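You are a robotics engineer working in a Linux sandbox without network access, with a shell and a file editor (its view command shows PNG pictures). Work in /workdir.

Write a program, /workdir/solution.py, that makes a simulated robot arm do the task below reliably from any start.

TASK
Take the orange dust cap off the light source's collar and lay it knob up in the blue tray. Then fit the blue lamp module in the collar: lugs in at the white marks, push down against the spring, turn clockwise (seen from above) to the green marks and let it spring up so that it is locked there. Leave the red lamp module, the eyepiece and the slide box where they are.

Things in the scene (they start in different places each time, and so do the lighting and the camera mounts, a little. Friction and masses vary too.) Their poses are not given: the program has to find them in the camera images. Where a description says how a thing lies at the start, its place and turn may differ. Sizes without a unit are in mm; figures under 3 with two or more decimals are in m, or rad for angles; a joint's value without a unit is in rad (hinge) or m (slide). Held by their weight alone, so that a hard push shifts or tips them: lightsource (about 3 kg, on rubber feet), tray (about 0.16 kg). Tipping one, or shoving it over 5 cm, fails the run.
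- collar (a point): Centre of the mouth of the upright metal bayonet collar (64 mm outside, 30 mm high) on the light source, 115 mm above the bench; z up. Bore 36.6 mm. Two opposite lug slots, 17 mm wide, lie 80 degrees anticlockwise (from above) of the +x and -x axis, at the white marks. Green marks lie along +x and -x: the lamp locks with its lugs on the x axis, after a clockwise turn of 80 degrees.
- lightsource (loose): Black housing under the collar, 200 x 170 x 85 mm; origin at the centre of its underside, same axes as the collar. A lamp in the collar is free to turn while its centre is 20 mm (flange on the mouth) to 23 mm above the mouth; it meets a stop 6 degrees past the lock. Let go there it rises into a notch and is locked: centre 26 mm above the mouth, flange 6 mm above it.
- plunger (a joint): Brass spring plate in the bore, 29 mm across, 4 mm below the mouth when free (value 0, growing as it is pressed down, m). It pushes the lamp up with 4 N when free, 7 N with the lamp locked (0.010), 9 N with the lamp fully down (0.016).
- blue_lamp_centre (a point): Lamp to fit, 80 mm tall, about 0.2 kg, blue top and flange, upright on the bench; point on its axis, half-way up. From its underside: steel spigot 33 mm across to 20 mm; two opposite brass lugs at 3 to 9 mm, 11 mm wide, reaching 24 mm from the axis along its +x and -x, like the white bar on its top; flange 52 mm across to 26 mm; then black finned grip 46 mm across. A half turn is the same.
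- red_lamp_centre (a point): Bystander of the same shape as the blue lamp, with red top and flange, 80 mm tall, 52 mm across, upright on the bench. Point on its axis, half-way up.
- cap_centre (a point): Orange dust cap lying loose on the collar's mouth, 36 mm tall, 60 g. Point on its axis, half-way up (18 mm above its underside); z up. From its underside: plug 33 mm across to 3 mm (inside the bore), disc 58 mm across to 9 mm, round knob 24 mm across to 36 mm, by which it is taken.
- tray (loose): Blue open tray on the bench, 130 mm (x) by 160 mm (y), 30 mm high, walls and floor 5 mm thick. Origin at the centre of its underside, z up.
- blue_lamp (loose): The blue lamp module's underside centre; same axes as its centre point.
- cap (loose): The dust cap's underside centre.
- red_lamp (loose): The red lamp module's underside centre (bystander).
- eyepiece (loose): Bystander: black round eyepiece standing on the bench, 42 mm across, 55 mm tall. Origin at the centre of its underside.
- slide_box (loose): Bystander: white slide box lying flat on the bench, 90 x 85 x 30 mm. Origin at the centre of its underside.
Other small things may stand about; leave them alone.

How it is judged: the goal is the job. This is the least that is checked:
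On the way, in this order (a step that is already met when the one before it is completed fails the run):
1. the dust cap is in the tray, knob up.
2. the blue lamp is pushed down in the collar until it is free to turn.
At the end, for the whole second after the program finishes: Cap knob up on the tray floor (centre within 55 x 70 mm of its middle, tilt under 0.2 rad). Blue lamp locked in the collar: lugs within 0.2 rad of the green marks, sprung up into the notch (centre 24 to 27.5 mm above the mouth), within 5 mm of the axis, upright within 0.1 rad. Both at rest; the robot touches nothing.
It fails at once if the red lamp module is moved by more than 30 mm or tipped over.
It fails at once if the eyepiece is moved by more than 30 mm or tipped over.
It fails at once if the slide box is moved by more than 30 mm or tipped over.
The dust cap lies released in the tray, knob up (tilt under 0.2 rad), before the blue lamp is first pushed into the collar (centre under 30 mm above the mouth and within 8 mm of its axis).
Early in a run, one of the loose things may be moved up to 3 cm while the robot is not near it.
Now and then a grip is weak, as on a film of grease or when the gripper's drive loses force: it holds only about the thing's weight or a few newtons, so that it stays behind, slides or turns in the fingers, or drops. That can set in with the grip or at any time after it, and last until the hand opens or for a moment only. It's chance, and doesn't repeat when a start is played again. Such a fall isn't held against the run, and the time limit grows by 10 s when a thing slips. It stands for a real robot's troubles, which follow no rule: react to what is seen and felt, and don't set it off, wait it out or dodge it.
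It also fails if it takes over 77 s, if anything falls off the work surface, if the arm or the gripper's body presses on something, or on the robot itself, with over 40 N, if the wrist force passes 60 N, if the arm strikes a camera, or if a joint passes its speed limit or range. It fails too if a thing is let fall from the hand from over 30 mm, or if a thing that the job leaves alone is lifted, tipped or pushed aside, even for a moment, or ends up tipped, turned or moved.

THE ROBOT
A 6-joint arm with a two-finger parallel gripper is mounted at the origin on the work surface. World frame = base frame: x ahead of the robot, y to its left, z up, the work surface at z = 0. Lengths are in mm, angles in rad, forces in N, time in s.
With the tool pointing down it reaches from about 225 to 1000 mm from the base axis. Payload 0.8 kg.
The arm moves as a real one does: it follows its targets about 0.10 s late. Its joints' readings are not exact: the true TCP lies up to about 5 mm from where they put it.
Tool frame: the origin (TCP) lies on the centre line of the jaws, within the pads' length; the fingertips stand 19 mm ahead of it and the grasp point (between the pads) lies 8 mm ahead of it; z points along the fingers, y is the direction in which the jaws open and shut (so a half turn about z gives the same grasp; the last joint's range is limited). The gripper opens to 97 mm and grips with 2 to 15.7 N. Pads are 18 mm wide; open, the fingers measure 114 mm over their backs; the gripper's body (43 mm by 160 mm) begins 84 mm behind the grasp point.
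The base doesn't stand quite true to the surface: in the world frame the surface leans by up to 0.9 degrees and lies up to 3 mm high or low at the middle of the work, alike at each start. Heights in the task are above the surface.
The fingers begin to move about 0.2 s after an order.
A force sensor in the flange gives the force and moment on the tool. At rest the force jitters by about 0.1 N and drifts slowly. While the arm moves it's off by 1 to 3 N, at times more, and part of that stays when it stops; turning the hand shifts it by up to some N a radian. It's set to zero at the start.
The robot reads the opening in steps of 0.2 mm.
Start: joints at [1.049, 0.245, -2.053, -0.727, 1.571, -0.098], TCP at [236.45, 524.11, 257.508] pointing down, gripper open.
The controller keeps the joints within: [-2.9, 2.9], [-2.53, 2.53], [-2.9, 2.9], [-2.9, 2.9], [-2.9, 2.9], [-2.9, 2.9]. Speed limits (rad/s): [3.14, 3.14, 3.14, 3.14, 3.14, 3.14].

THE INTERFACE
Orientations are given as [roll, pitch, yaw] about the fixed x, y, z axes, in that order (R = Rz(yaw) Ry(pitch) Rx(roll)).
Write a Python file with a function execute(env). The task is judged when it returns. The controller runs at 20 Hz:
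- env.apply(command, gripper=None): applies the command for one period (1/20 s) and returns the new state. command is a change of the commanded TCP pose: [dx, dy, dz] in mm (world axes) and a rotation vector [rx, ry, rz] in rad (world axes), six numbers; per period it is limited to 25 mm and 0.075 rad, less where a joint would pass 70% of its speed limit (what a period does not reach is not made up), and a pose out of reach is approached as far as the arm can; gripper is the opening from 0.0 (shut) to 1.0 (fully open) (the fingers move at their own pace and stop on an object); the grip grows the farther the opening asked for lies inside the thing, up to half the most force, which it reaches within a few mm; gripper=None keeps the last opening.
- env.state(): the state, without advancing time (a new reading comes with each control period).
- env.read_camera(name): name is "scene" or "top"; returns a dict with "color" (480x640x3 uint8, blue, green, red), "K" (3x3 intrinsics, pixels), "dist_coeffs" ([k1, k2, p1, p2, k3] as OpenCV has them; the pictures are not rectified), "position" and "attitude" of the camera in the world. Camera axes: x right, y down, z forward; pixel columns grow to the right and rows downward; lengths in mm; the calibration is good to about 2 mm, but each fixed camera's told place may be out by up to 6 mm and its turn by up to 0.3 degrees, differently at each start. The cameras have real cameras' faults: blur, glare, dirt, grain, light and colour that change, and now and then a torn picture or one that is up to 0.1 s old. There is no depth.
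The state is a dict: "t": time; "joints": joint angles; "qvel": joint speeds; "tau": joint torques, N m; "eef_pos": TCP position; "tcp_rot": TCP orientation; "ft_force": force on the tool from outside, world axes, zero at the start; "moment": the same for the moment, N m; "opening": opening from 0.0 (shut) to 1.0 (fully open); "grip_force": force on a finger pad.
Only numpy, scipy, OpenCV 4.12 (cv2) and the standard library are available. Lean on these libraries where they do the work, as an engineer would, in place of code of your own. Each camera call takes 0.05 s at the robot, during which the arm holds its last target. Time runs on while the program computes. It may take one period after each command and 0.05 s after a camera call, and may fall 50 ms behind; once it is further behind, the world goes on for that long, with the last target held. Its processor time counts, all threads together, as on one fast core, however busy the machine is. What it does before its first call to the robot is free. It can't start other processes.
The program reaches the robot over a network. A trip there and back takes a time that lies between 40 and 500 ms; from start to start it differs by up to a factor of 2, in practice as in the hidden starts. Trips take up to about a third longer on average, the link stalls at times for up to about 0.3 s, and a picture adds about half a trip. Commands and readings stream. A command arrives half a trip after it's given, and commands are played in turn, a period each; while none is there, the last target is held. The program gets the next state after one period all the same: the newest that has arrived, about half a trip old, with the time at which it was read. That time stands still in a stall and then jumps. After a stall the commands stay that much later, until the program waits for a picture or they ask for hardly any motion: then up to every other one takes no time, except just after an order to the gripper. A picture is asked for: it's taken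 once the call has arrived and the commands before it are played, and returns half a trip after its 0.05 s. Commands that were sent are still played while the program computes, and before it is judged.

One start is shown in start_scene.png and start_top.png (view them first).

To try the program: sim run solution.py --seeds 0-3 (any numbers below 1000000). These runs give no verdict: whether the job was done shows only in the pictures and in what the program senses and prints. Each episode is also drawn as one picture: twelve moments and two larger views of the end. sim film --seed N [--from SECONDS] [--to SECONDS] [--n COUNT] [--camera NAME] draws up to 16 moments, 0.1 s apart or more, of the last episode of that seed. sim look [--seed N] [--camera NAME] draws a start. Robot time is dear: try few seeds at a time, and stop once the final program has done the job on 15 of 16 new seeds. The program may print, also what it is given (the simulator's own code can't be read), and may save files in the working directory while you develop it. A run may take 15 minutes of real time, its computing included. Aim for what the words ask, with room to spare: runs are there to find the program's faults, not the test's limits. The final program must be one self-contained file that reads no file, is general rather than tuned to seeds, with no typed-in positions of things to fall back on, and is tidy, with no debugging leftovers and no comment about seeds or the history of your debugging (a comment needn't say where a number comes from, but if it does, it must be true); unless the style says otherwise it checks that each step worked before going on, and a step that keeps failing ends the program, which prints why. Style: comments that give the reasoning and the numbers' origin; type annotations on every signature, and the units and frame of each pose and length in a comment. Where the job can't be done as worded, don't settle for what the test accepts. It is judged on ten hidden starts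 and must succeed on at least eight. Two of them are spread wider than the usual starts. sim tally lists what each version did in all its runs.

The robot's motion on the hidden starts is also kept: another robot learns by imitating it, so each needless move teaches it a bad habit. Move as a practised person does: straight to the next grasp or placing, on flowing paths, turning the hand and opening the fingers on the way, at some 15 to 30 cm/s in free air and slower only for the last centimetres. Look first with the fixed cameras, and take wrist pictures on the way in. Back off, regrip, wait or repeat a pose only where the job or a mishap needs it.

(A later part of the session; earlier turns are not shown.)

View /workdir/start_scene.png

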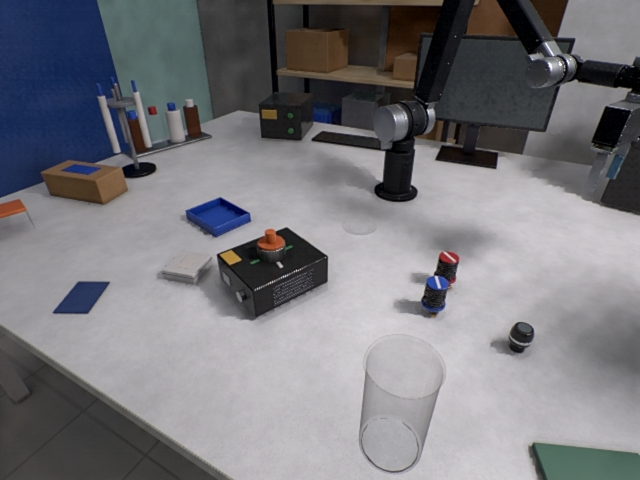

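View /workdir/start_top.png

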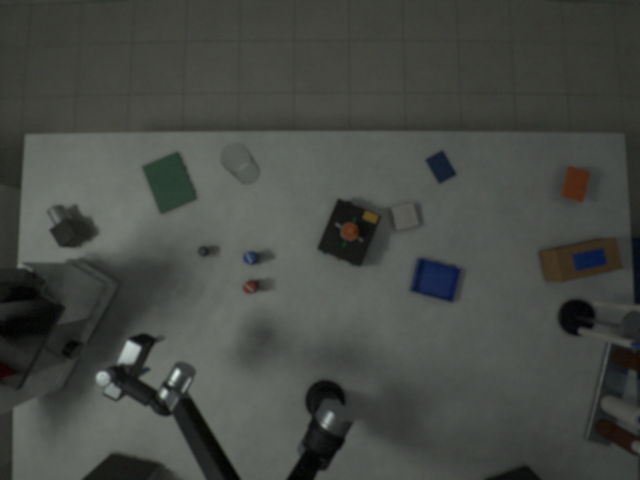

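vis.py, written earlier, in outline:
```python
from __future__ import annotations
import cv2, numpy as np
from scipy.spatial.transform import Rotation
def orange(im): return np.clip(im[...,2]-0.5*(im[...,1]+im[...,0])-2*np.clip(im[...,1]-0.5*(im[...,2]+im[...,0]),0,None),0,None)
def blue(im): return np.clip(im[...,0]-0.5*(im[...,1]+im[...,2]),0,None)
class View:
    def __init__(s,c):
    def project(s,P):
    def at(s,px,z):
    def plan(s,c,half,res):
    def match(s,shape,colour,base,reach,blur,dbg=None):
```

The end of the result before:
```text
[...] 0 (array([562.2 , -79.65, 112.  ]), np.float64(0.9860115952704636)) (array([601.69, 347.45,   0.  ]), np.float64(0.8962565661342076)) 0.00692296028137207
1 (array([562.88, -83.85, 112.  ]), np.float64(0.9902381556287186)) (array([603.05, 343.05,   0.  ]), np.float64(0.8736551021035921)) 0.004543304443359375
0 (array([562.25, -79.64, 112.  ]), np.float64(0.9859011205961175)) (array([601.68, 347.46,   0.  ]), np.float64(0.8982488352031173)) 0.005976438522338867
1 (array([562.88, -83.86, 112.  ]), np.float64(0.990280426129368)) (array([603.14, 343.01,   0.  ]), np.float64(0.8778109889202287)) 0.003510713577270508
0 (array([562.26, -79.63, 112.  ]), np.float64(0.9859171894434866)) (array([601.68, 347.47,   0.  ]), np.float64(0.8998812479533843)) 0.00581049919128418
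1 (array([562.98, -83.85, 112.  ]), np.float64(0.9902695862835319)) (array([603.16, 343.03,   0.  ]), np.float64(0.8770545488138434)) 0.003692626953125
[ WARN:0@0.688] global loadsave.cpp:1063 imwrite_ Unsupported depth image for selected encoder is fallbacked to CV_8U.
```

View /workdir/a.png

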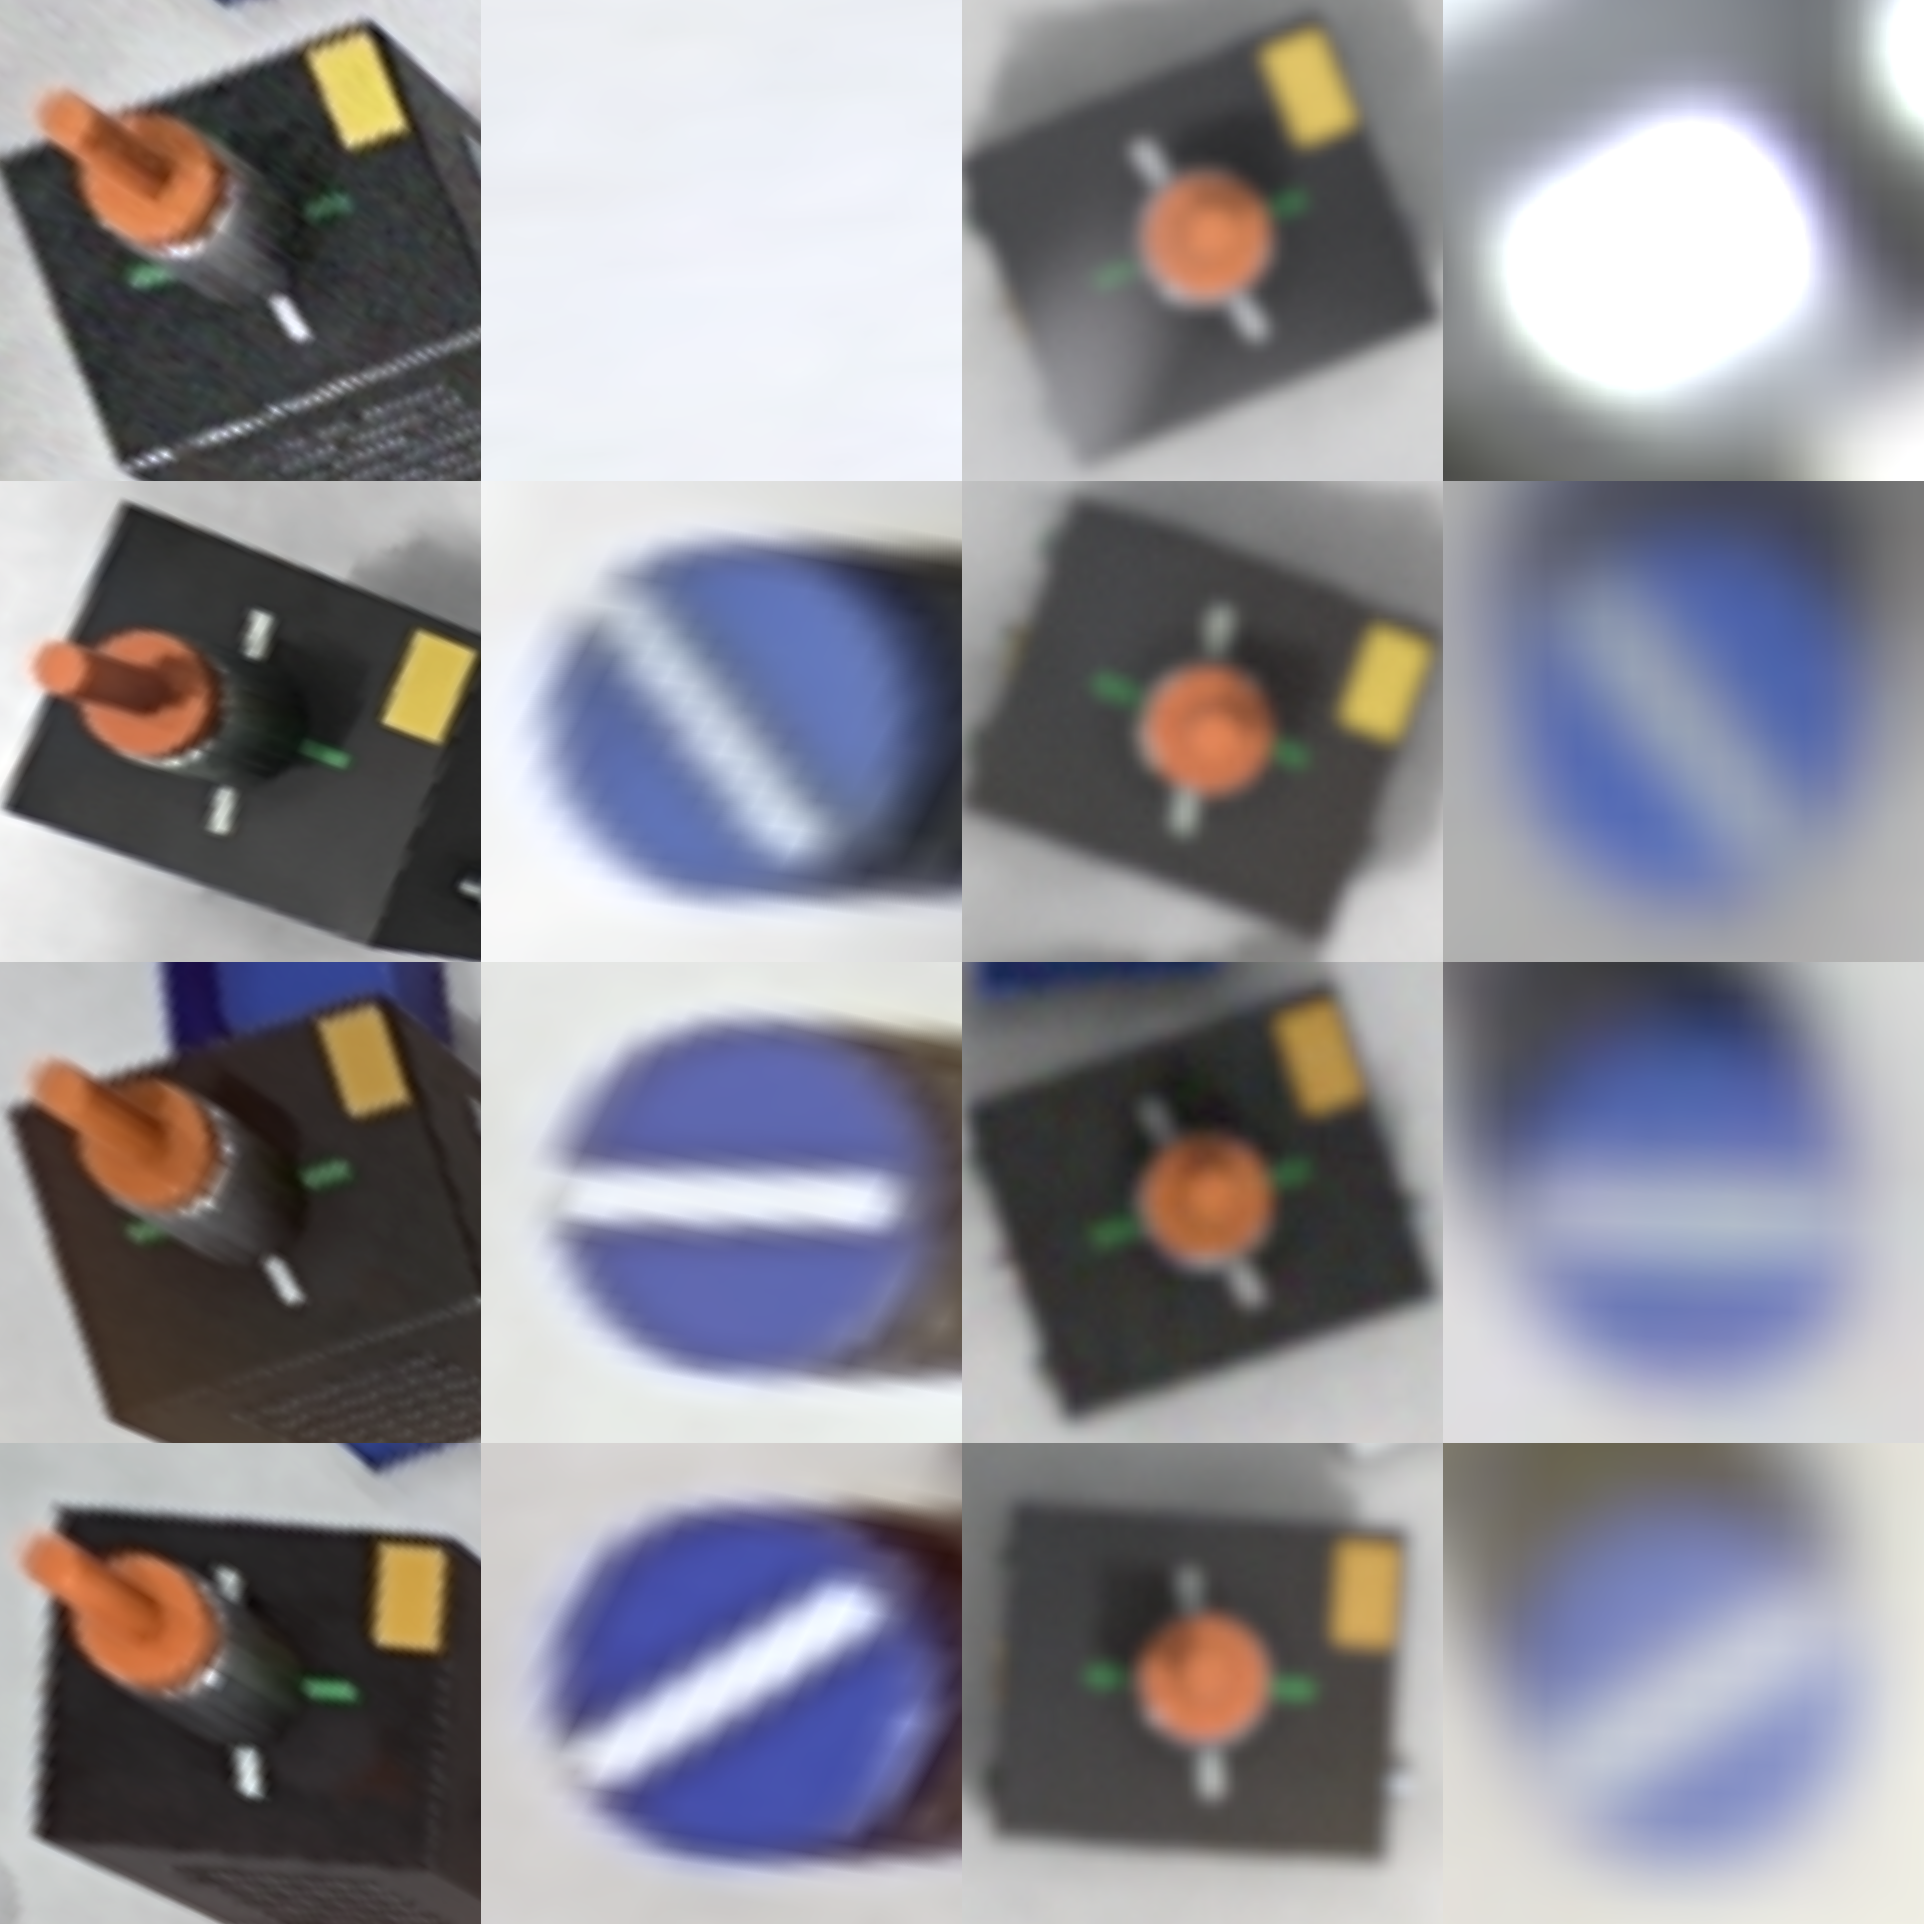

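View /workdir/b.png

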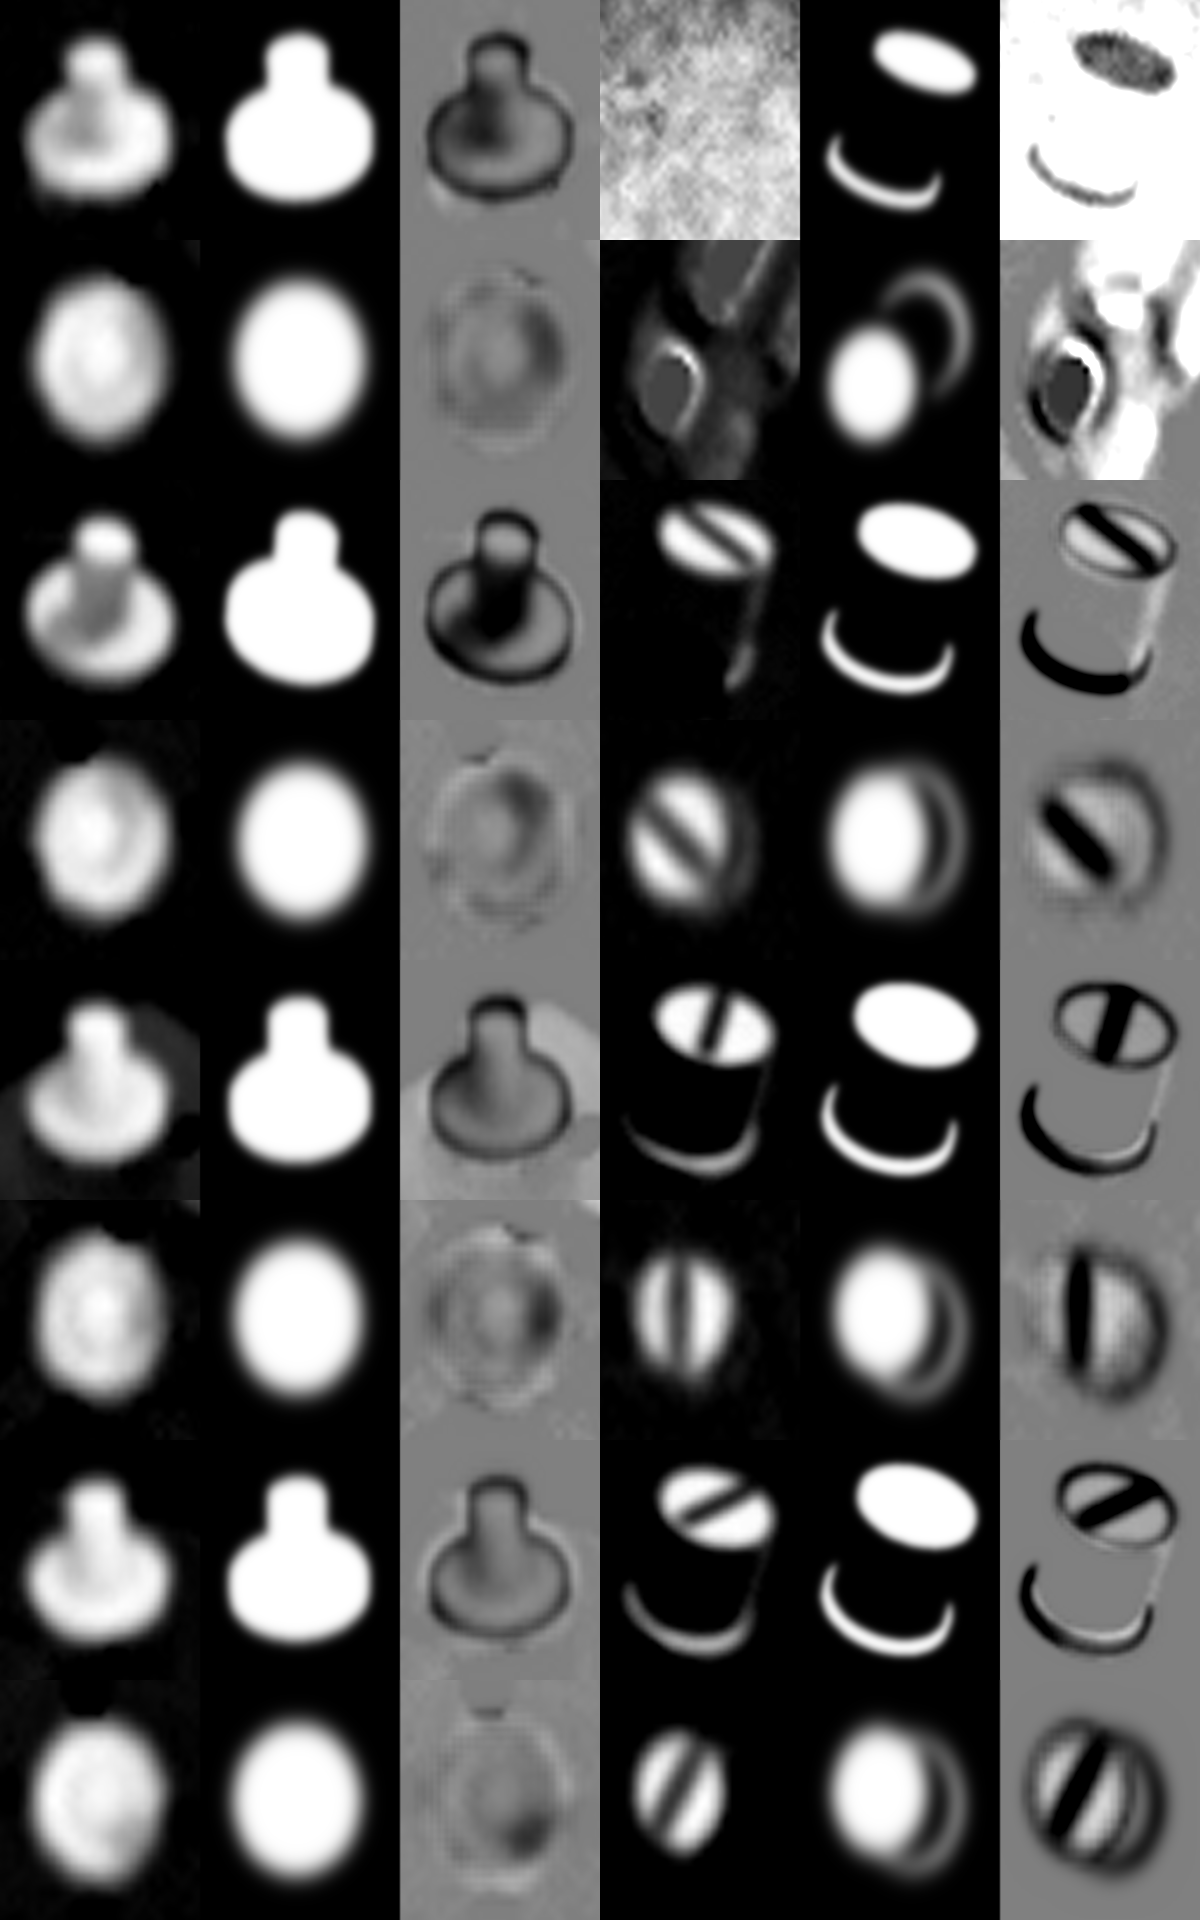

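```bash
cd /workdir; cat > rec.py <<'E'

_execute = execute
def execute(env):
    import pickle, time, traceback
    class Rec:
        def __init__(s): s.log=[]; s.im=[]; s.g=1.
        def apply(s,c,gripper=None):
            st=env.apply(c,gripper)
            if gripper is not None: s.g=gripper
            s.log.append((np.array(c),s.g,st)); return st
        def state(s): return env.state()
        def read_camera(s,n):
            c=env.read_camera(n); s.im.append((n,c,env.state(),len(s.log))); return c
    r=Rec()
    try: _execute(r)
    finally:
        key='%07d'%(int(r.im[0][1]['position'][0]*1000))
        print('REC',key)
        pickle.dump({'im':r.im,'log':r.log},open('/workdir/data/r_%s.pkl'%key,'wb'))
E
cat > go.sh <<'E'
#!/bin/bash
# go.sh tag seeds files...
tag=$1; seeds=$2; shift 2
cat "$@" rec.py > dev.py
sim run dev.py --seeds $seeds | tee data/out_${tag}_$seeds.txt
awk '/^seed/{s=$2; sub(":","",s)} /REC/{print $2, s}' data/out_${tag}_$seeds.txt | while read k s; do mv data/r_$k.pkl data/${tag}_$s.pkl; done
E
chmod +x go.sh
cat > e1.py <<'E'
np.set_printoptions(precision=2,suppress=True)
class Arm:
    def __init__(s,env):
        s.env=env; s.s=env.state(); s.p=np.append(s.s['eef_pos'],s.s['tcp_rot'][2])
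    def step(s,p,g=None):
        d=p-s.p; s.s=s.env.apply([*d[:3],0,0,d[3]],g); s.p=p.copy()
    def wait(s,n,g=None):
        for _ in range(n): s.step(s.p,g)
    def move(s,*w,g=None):
        P=[s.p];T=[0]
        for p,v in w:
            p=np.array(p,float);T.append(T[-1]+max(np.linalg.norm((p-P[-1])[:3])/v,abs(p[3]-P[-1][3])/1.2,.01));P.append(p)
        t=np.arange(-7,int(T[-1]*20)+10)/20
        k=np.hanning(11)[1:-1];k/=k.sum()
        for p in np.column_stack([np.convolve(np.interp(t,T,c),k,'valid') for c in np.array(P).T]): s.step(p,g)
    def pr(s,m): print(m,round(s.s['t'],2),s.p,s.s['eef_pos']-s.p[:3],s.s['tcp_rot'],s.s['ft_force'],round(s.s['opening']*97,1),round(s.s['grip_force'],1))
def fuse(V,P):
    A=np.zeros((2,2));b=np.zeros(2)
    for v,p in zip(V,P):
        d=p-v.pos;d/=np.linalg.norm(d);W=(np.eye(3)-np.outer(d,d))[:2,:2];A+=W;b+=W@p[:2]
    return np.linalg.solve(A,b)
def execute(env):
    a=Arm(env); look=lambda:[View(env.read_camera(n)) for n in('scene','top')]
    V=look()
    cap=max([V[1].match(CAP,orange,b[0]-[0,0,9],20,1.2) for b in blobs(V[1],orange,121,.2) if 48<b[1]<75],key=lambda m:m[1])[0]
    B=blobs(V[1],blue,80,.12)
    lamp=max([V[1].match(LAMP,blue,b[0]-[0,0,80],20,1.2) for b in B if b[2]<75],key=lambda m:m[1])[0]
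    tray=[b[0] for b in blobs(V[1],blue,30,.12) if 115<b[1]<150][0][:2]
    cap=fuse(V,[V[0].match(CAP,orange,cap,25,.8)[0],cap]);lamp=fuse(V,[V[0].match(LAMP,blue,lamp,25,.8)[0],lamp])
    yaw=np.arctan2(*(V[0].pos[:2]-cap)[::-1])
    a.move(([*cap,230,yaw],280),([*cap,180,yaw],150),g=.65);a.pr('above');a.wait(5);a.pr('above');look()
    a.move(([*cap,148,yaw],80));a.wait(4);a.pr('down');look()
    a.wait(20,0.1);a.pr('shut');look()
    a.move(([*cap,175,yaw],80));a.wait(4);a.pr('up');look()
    a.move(([*tray,175,yaw],250),([*tray,55,yaw],150));a.wait(4);a.pr('tray');look()
    f=a.s['ft_force'][2]
    for i in range(50):
        a.step(a.p-[0,0,.6,0])
        if a.s['ft_force'][2]-f>4:break
    a.wait(5);a.pr('touch');look()
    a.wait(10,.75)
    a.move(([*tray,180,yaw],200),([*lamp,180,yaw],280),([*lamp,115,yaw],150));a.wait(4);look()
    a.move(([*lamp,68,yaw],80));a.wait(3);a.pr('down');look();a.wait(16,.2);a.pr('shut');look()
    a.move(([*lamp,215,yaw],200),([*cap,215,yaw],250),([*cap,195,yaw],80));a.wait(4);a.pr('over');look()
    f=a.s['ft_force'][2]
    for i in range(60):
        a.step(a.p-[0,0,.5,0])
        if a.s['ft_force'][2]-f>10:break
    a.wait(5);a.pr('touch');look()
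E
./go.sh e1 0-1 vis.py e1.py
cat > pl.py <<'E'
import pickle,sys,numpy as np,cv2
d=pickle.load(open(f'data/{sys.argv[1]}.pkl','rb'));L=d['log']
t=np.array([l[2]['t'] for l in L]);g=lambda k:np.array([l[2][k] for l in L])
cmd=np.cumsum([l[0] for l in L],0);pos=g('eef_pos');c=cmd[:,:3]+[236.45,524.11,257.508]
t0,t1=(float(sys.argv[2]),float(sys.argv[3])) if len(sys.argv)>2 else (0,t[-1])
m=(t>=t0)&(t<=t1);r=g('tcp_rot');r[:,0]=r[:,0]%(2*np.pi)-np.pi;yw=r[:,2].copy();r[:,2]=np.clip(r[:,2]-cmd[:,5]-1.147,-.03,.03)
pan=[('z,cmd',np.c_[pos[:,2],c[:,2]]),('pos-cmd',np.clip(pos-c,-8,8)),('F',g('ft_force')),('M',g('moment')),('rot',r),('yaw',yw[:,None]),('open/10,grip',np.c_[g('opening')*9.7,g('grip_force')])]
W,H=1500,190;im=np.full((H*len(pan),W+70,3),255,np.uint8)
for i,(n,y) in enumerate(pan):
    y=y[m];lo,hi=y.min(),y.max()+1e-6;Y=lambda v:i*H+H-12-(v-lo)/(hi-lo)*(H-24);X=lambda v:60+(v-t0)/(t1-t0)*W
    for v in np.linspace(lo,hi,5): cv2.line(im,(60,int(Y(v))),(W+60,int(Y(v))),(225,)*3);cv2.putText(im,'%.3g'%v if abs(v)<50 else '%.1f'%v,(0,int(Y(v))+4),0,.42,0)
    for v in np.arange(np.ceil(t0),t1): cv2.line(im,(int(X(v)),i*H),(int(X(v)),i*H+H),(225,)*3);cv2.putText(im,'%d'%v,(int(X(v)),i*H+H-2),0,.4,0)
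    for k in range(y.shape[1]): cv2.polylines(im,[np.c_[X(t[m]),Y(y[:,k])].astype(np.int32)],False,[(0,0,220),(0,160,0),(220,0,0)][k],1,cv2.LINE_AA)
    cv2.putText(im,n,(70,i*H+25),0,.6,0)
cv2.imwrite('p.png',im)
E
python3 pl.py e1_0
cat > sh.py <<'E'
from vis import *
import pickle,sys
ims=[]
for f in sys.argv[2:]:
  for n,c,s,k in pickle.load(open(f'data/{f}.pkl','rb'))['im']:
    if n!=sys.argv[1] or k==0: continue
    v=View(c);p=v.project(s['eef_pos'])[0]
    im=cv2.resize(cv2.getRectSubPix(c['color'],(121,121),tuple(np.round(p))),(480,480),interpolation=cv2.INTER_CUBIC)
    cv2.circle(im,(240,240),2,(0,255,0),-1);cv2.putText(im,'%s %.1f'%(f,s['t']),(5,20),0,.6,(0,255,255),2);ims.append(im)
while len(ims)%4: ims.append(ims[0]*0)
cv2.imwrite('a.png',np.vstack([np.hstack(ims[i:i+4]) for i in range(0,len(ims),4)]))
E
python3 sh.py top e1_0; cp a.png b.png;python3 sh.py scene e1_1
```

View /workdir/a.png

View /workdir/b.png

View /workdir/p.png

```text
seed 0: ran (26.84 s)
  peaks (forces smoothed over 0.04 s; joint_speed as a share of its limit): {'wrist_N': 15.86, 'joint_speed': 0.19}
  printed:
    above 3.47 [592.28 -72.71 180.     0.6 ] [1.61 0.12 5.01] [ 3.14 -0.    0.6 ] [ 4.48 -1.83 -0.04] 63.1 0.0
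    above 3.72 [592.28 -72.71 180.     0.6 ] [0.87 0.28 1.5 ] [ 3.14 -0.    0.6 ] [ 4.9  -2.26 -0.41] 63.1 0.0
    down 4.99 [592.28 -72.71 148.     0.6 ] [0.19 0.43 0.48] [-3.14  0.    0.6 ] [ 5.06 -2.63 -0.08] 63.1 0.0
    shut 6.24 [592.28 -72.71 148.     0.6 ] [ 0.63 -0.65  0.99] [3.14 0.   0.6 ] [ 8.89 -5.12  1.55] 23.8 7.8
    up 7.42 [592.28 -72.71 175.     0.6 ] [-0.72 -0.4  -0.27] [-3.14  0.    0.6 ] [ 4.82 -2.69 -1.54] 24.4 7.7
    tray 10.38 [ 509.72 -376.69   55.      0.6 ] [0.86 0.32 1.06] [ 3.14 -0.    0.6 ] [ 5.21 -2.73 -0.36] 24.4 7.7
    touch 12.23 [ 509.72 -376.69   38.8     0.6 ] [ 1.   -0.3   2.62] [ 3.14 -0.    0.6 ] [ 7.29 -0.79  8.73] 23.8 7.9
    down 18.35 [603.34 226.29  68.     0.6 ] [0.06 0.62 0.57] [-3.14  0.    0.6 ] [ 4.92 -3.02 -0.27] 72.7 0.0
    shut 19.42 [603.34 226.29  68.     0.6 ] [0.07 0.76 0.6 ] [-3.14 -0.    0.6 ] [ 5.14 -2.58 -0.24] 46.0 7.8
    over 22.47 [592.28 -72.71 195.     0.6 ] [0.25 0.59 1.21] [-3.14 -0.    0.6 ] [ 4.93 -2.04 -2.21] 46.0 7.8
    touch 25.17 [592.28 -72.71 173.5    0.6 ] [ 2.92 -0.78  5.62] [ 3.13 -0.01  0.6 ] [ 2.55 -1.47 13.11] 46.0 7.9
    REC 1216050
seed 1: ran (26.62 s)
  peaks (forces smoothed over 0.04 s; joint_speed as a share of its limit): {'wrist_N': 11.21, 'joint_speed': 0.18}
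  printed:
    above 2.81 [598.07 158.28 180.     0.28] [1.44 0.67 4.67] [ 3.14 -0.    0.28] [-5.86 -1.04  0.54] 63.1 0.0
    above 3.07 [598.07 158.28 180.     0.28] [0.81 0.57 1.39] [ 3.14 -0.    0.28] [-6.36 -1.07  0.46] 63.1 0.0
    down 4.39 [598.07 158.28 148.     0.28] [0.18 0.46 0.49] [-3.14  0.    0.28] [-6.25 -0.94  0.07] 63.1 0.0
    shut 5.65 [598.07 158.28 148.     0.28] [ 1.41 -3.18  0.84] [ 3.13 -0.    0.27] [-4.88 -5.62  0.85] 24.0 7.9
    up 6.85 [598.07 158.28 175.     0.28] [ 0.11 -1.26  0.12] [-3.14  0.    0.28] [-5.96 -0.72 -1.04] 23.8 7.9
    tray 10.61 [ 479.43 -341.8    55.      0.28] [1.12 0.22 1.51] [ 3.14 -0.    0.28] [-5.14 -0.59 -0.49] 23.8 7.8
    touch 12.56 [ 479.43 -341.8    37.6     0.28] [ 0.71 -0.28  2.39] [ 3.14 -0.    0.28] [-7.83  0.67 10.69] 22.4 7.8
    down 18.97 [500.5  335.45  68.     0.28] [0.07 0.51 0.56] [-3.14  0.    0.28] [-5.64 -1.61  0.35] 72.7 0.0
    shut 20.01 [500.5  335.45  68.     0.28] [0.05 0.62 0.6 ] [-3.14  0.    0.28] [-5.98 -1.43  0.38] 46.0 7.8
    over 22.66 [598.07 158.28 195.     0.28] [2.23 1.29 2.66] [ 3.14 -0.    0.28] [-5.94 -0.99 -1.69] 46.0 7.8
    touch 25.07 [598.07 158.28 176.     0.28] [3.13 0.73 4.78] [ 3.14 -0.01  0.28] [-7.07 -1.86 10.42] 46.0 7.9
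    REC 1218280
seed 0 drawn, picture: /workdir/pics/film_6_0.png
seed 1 drawn, picture: /workdir/pics/film_6_1.png
2 run
```

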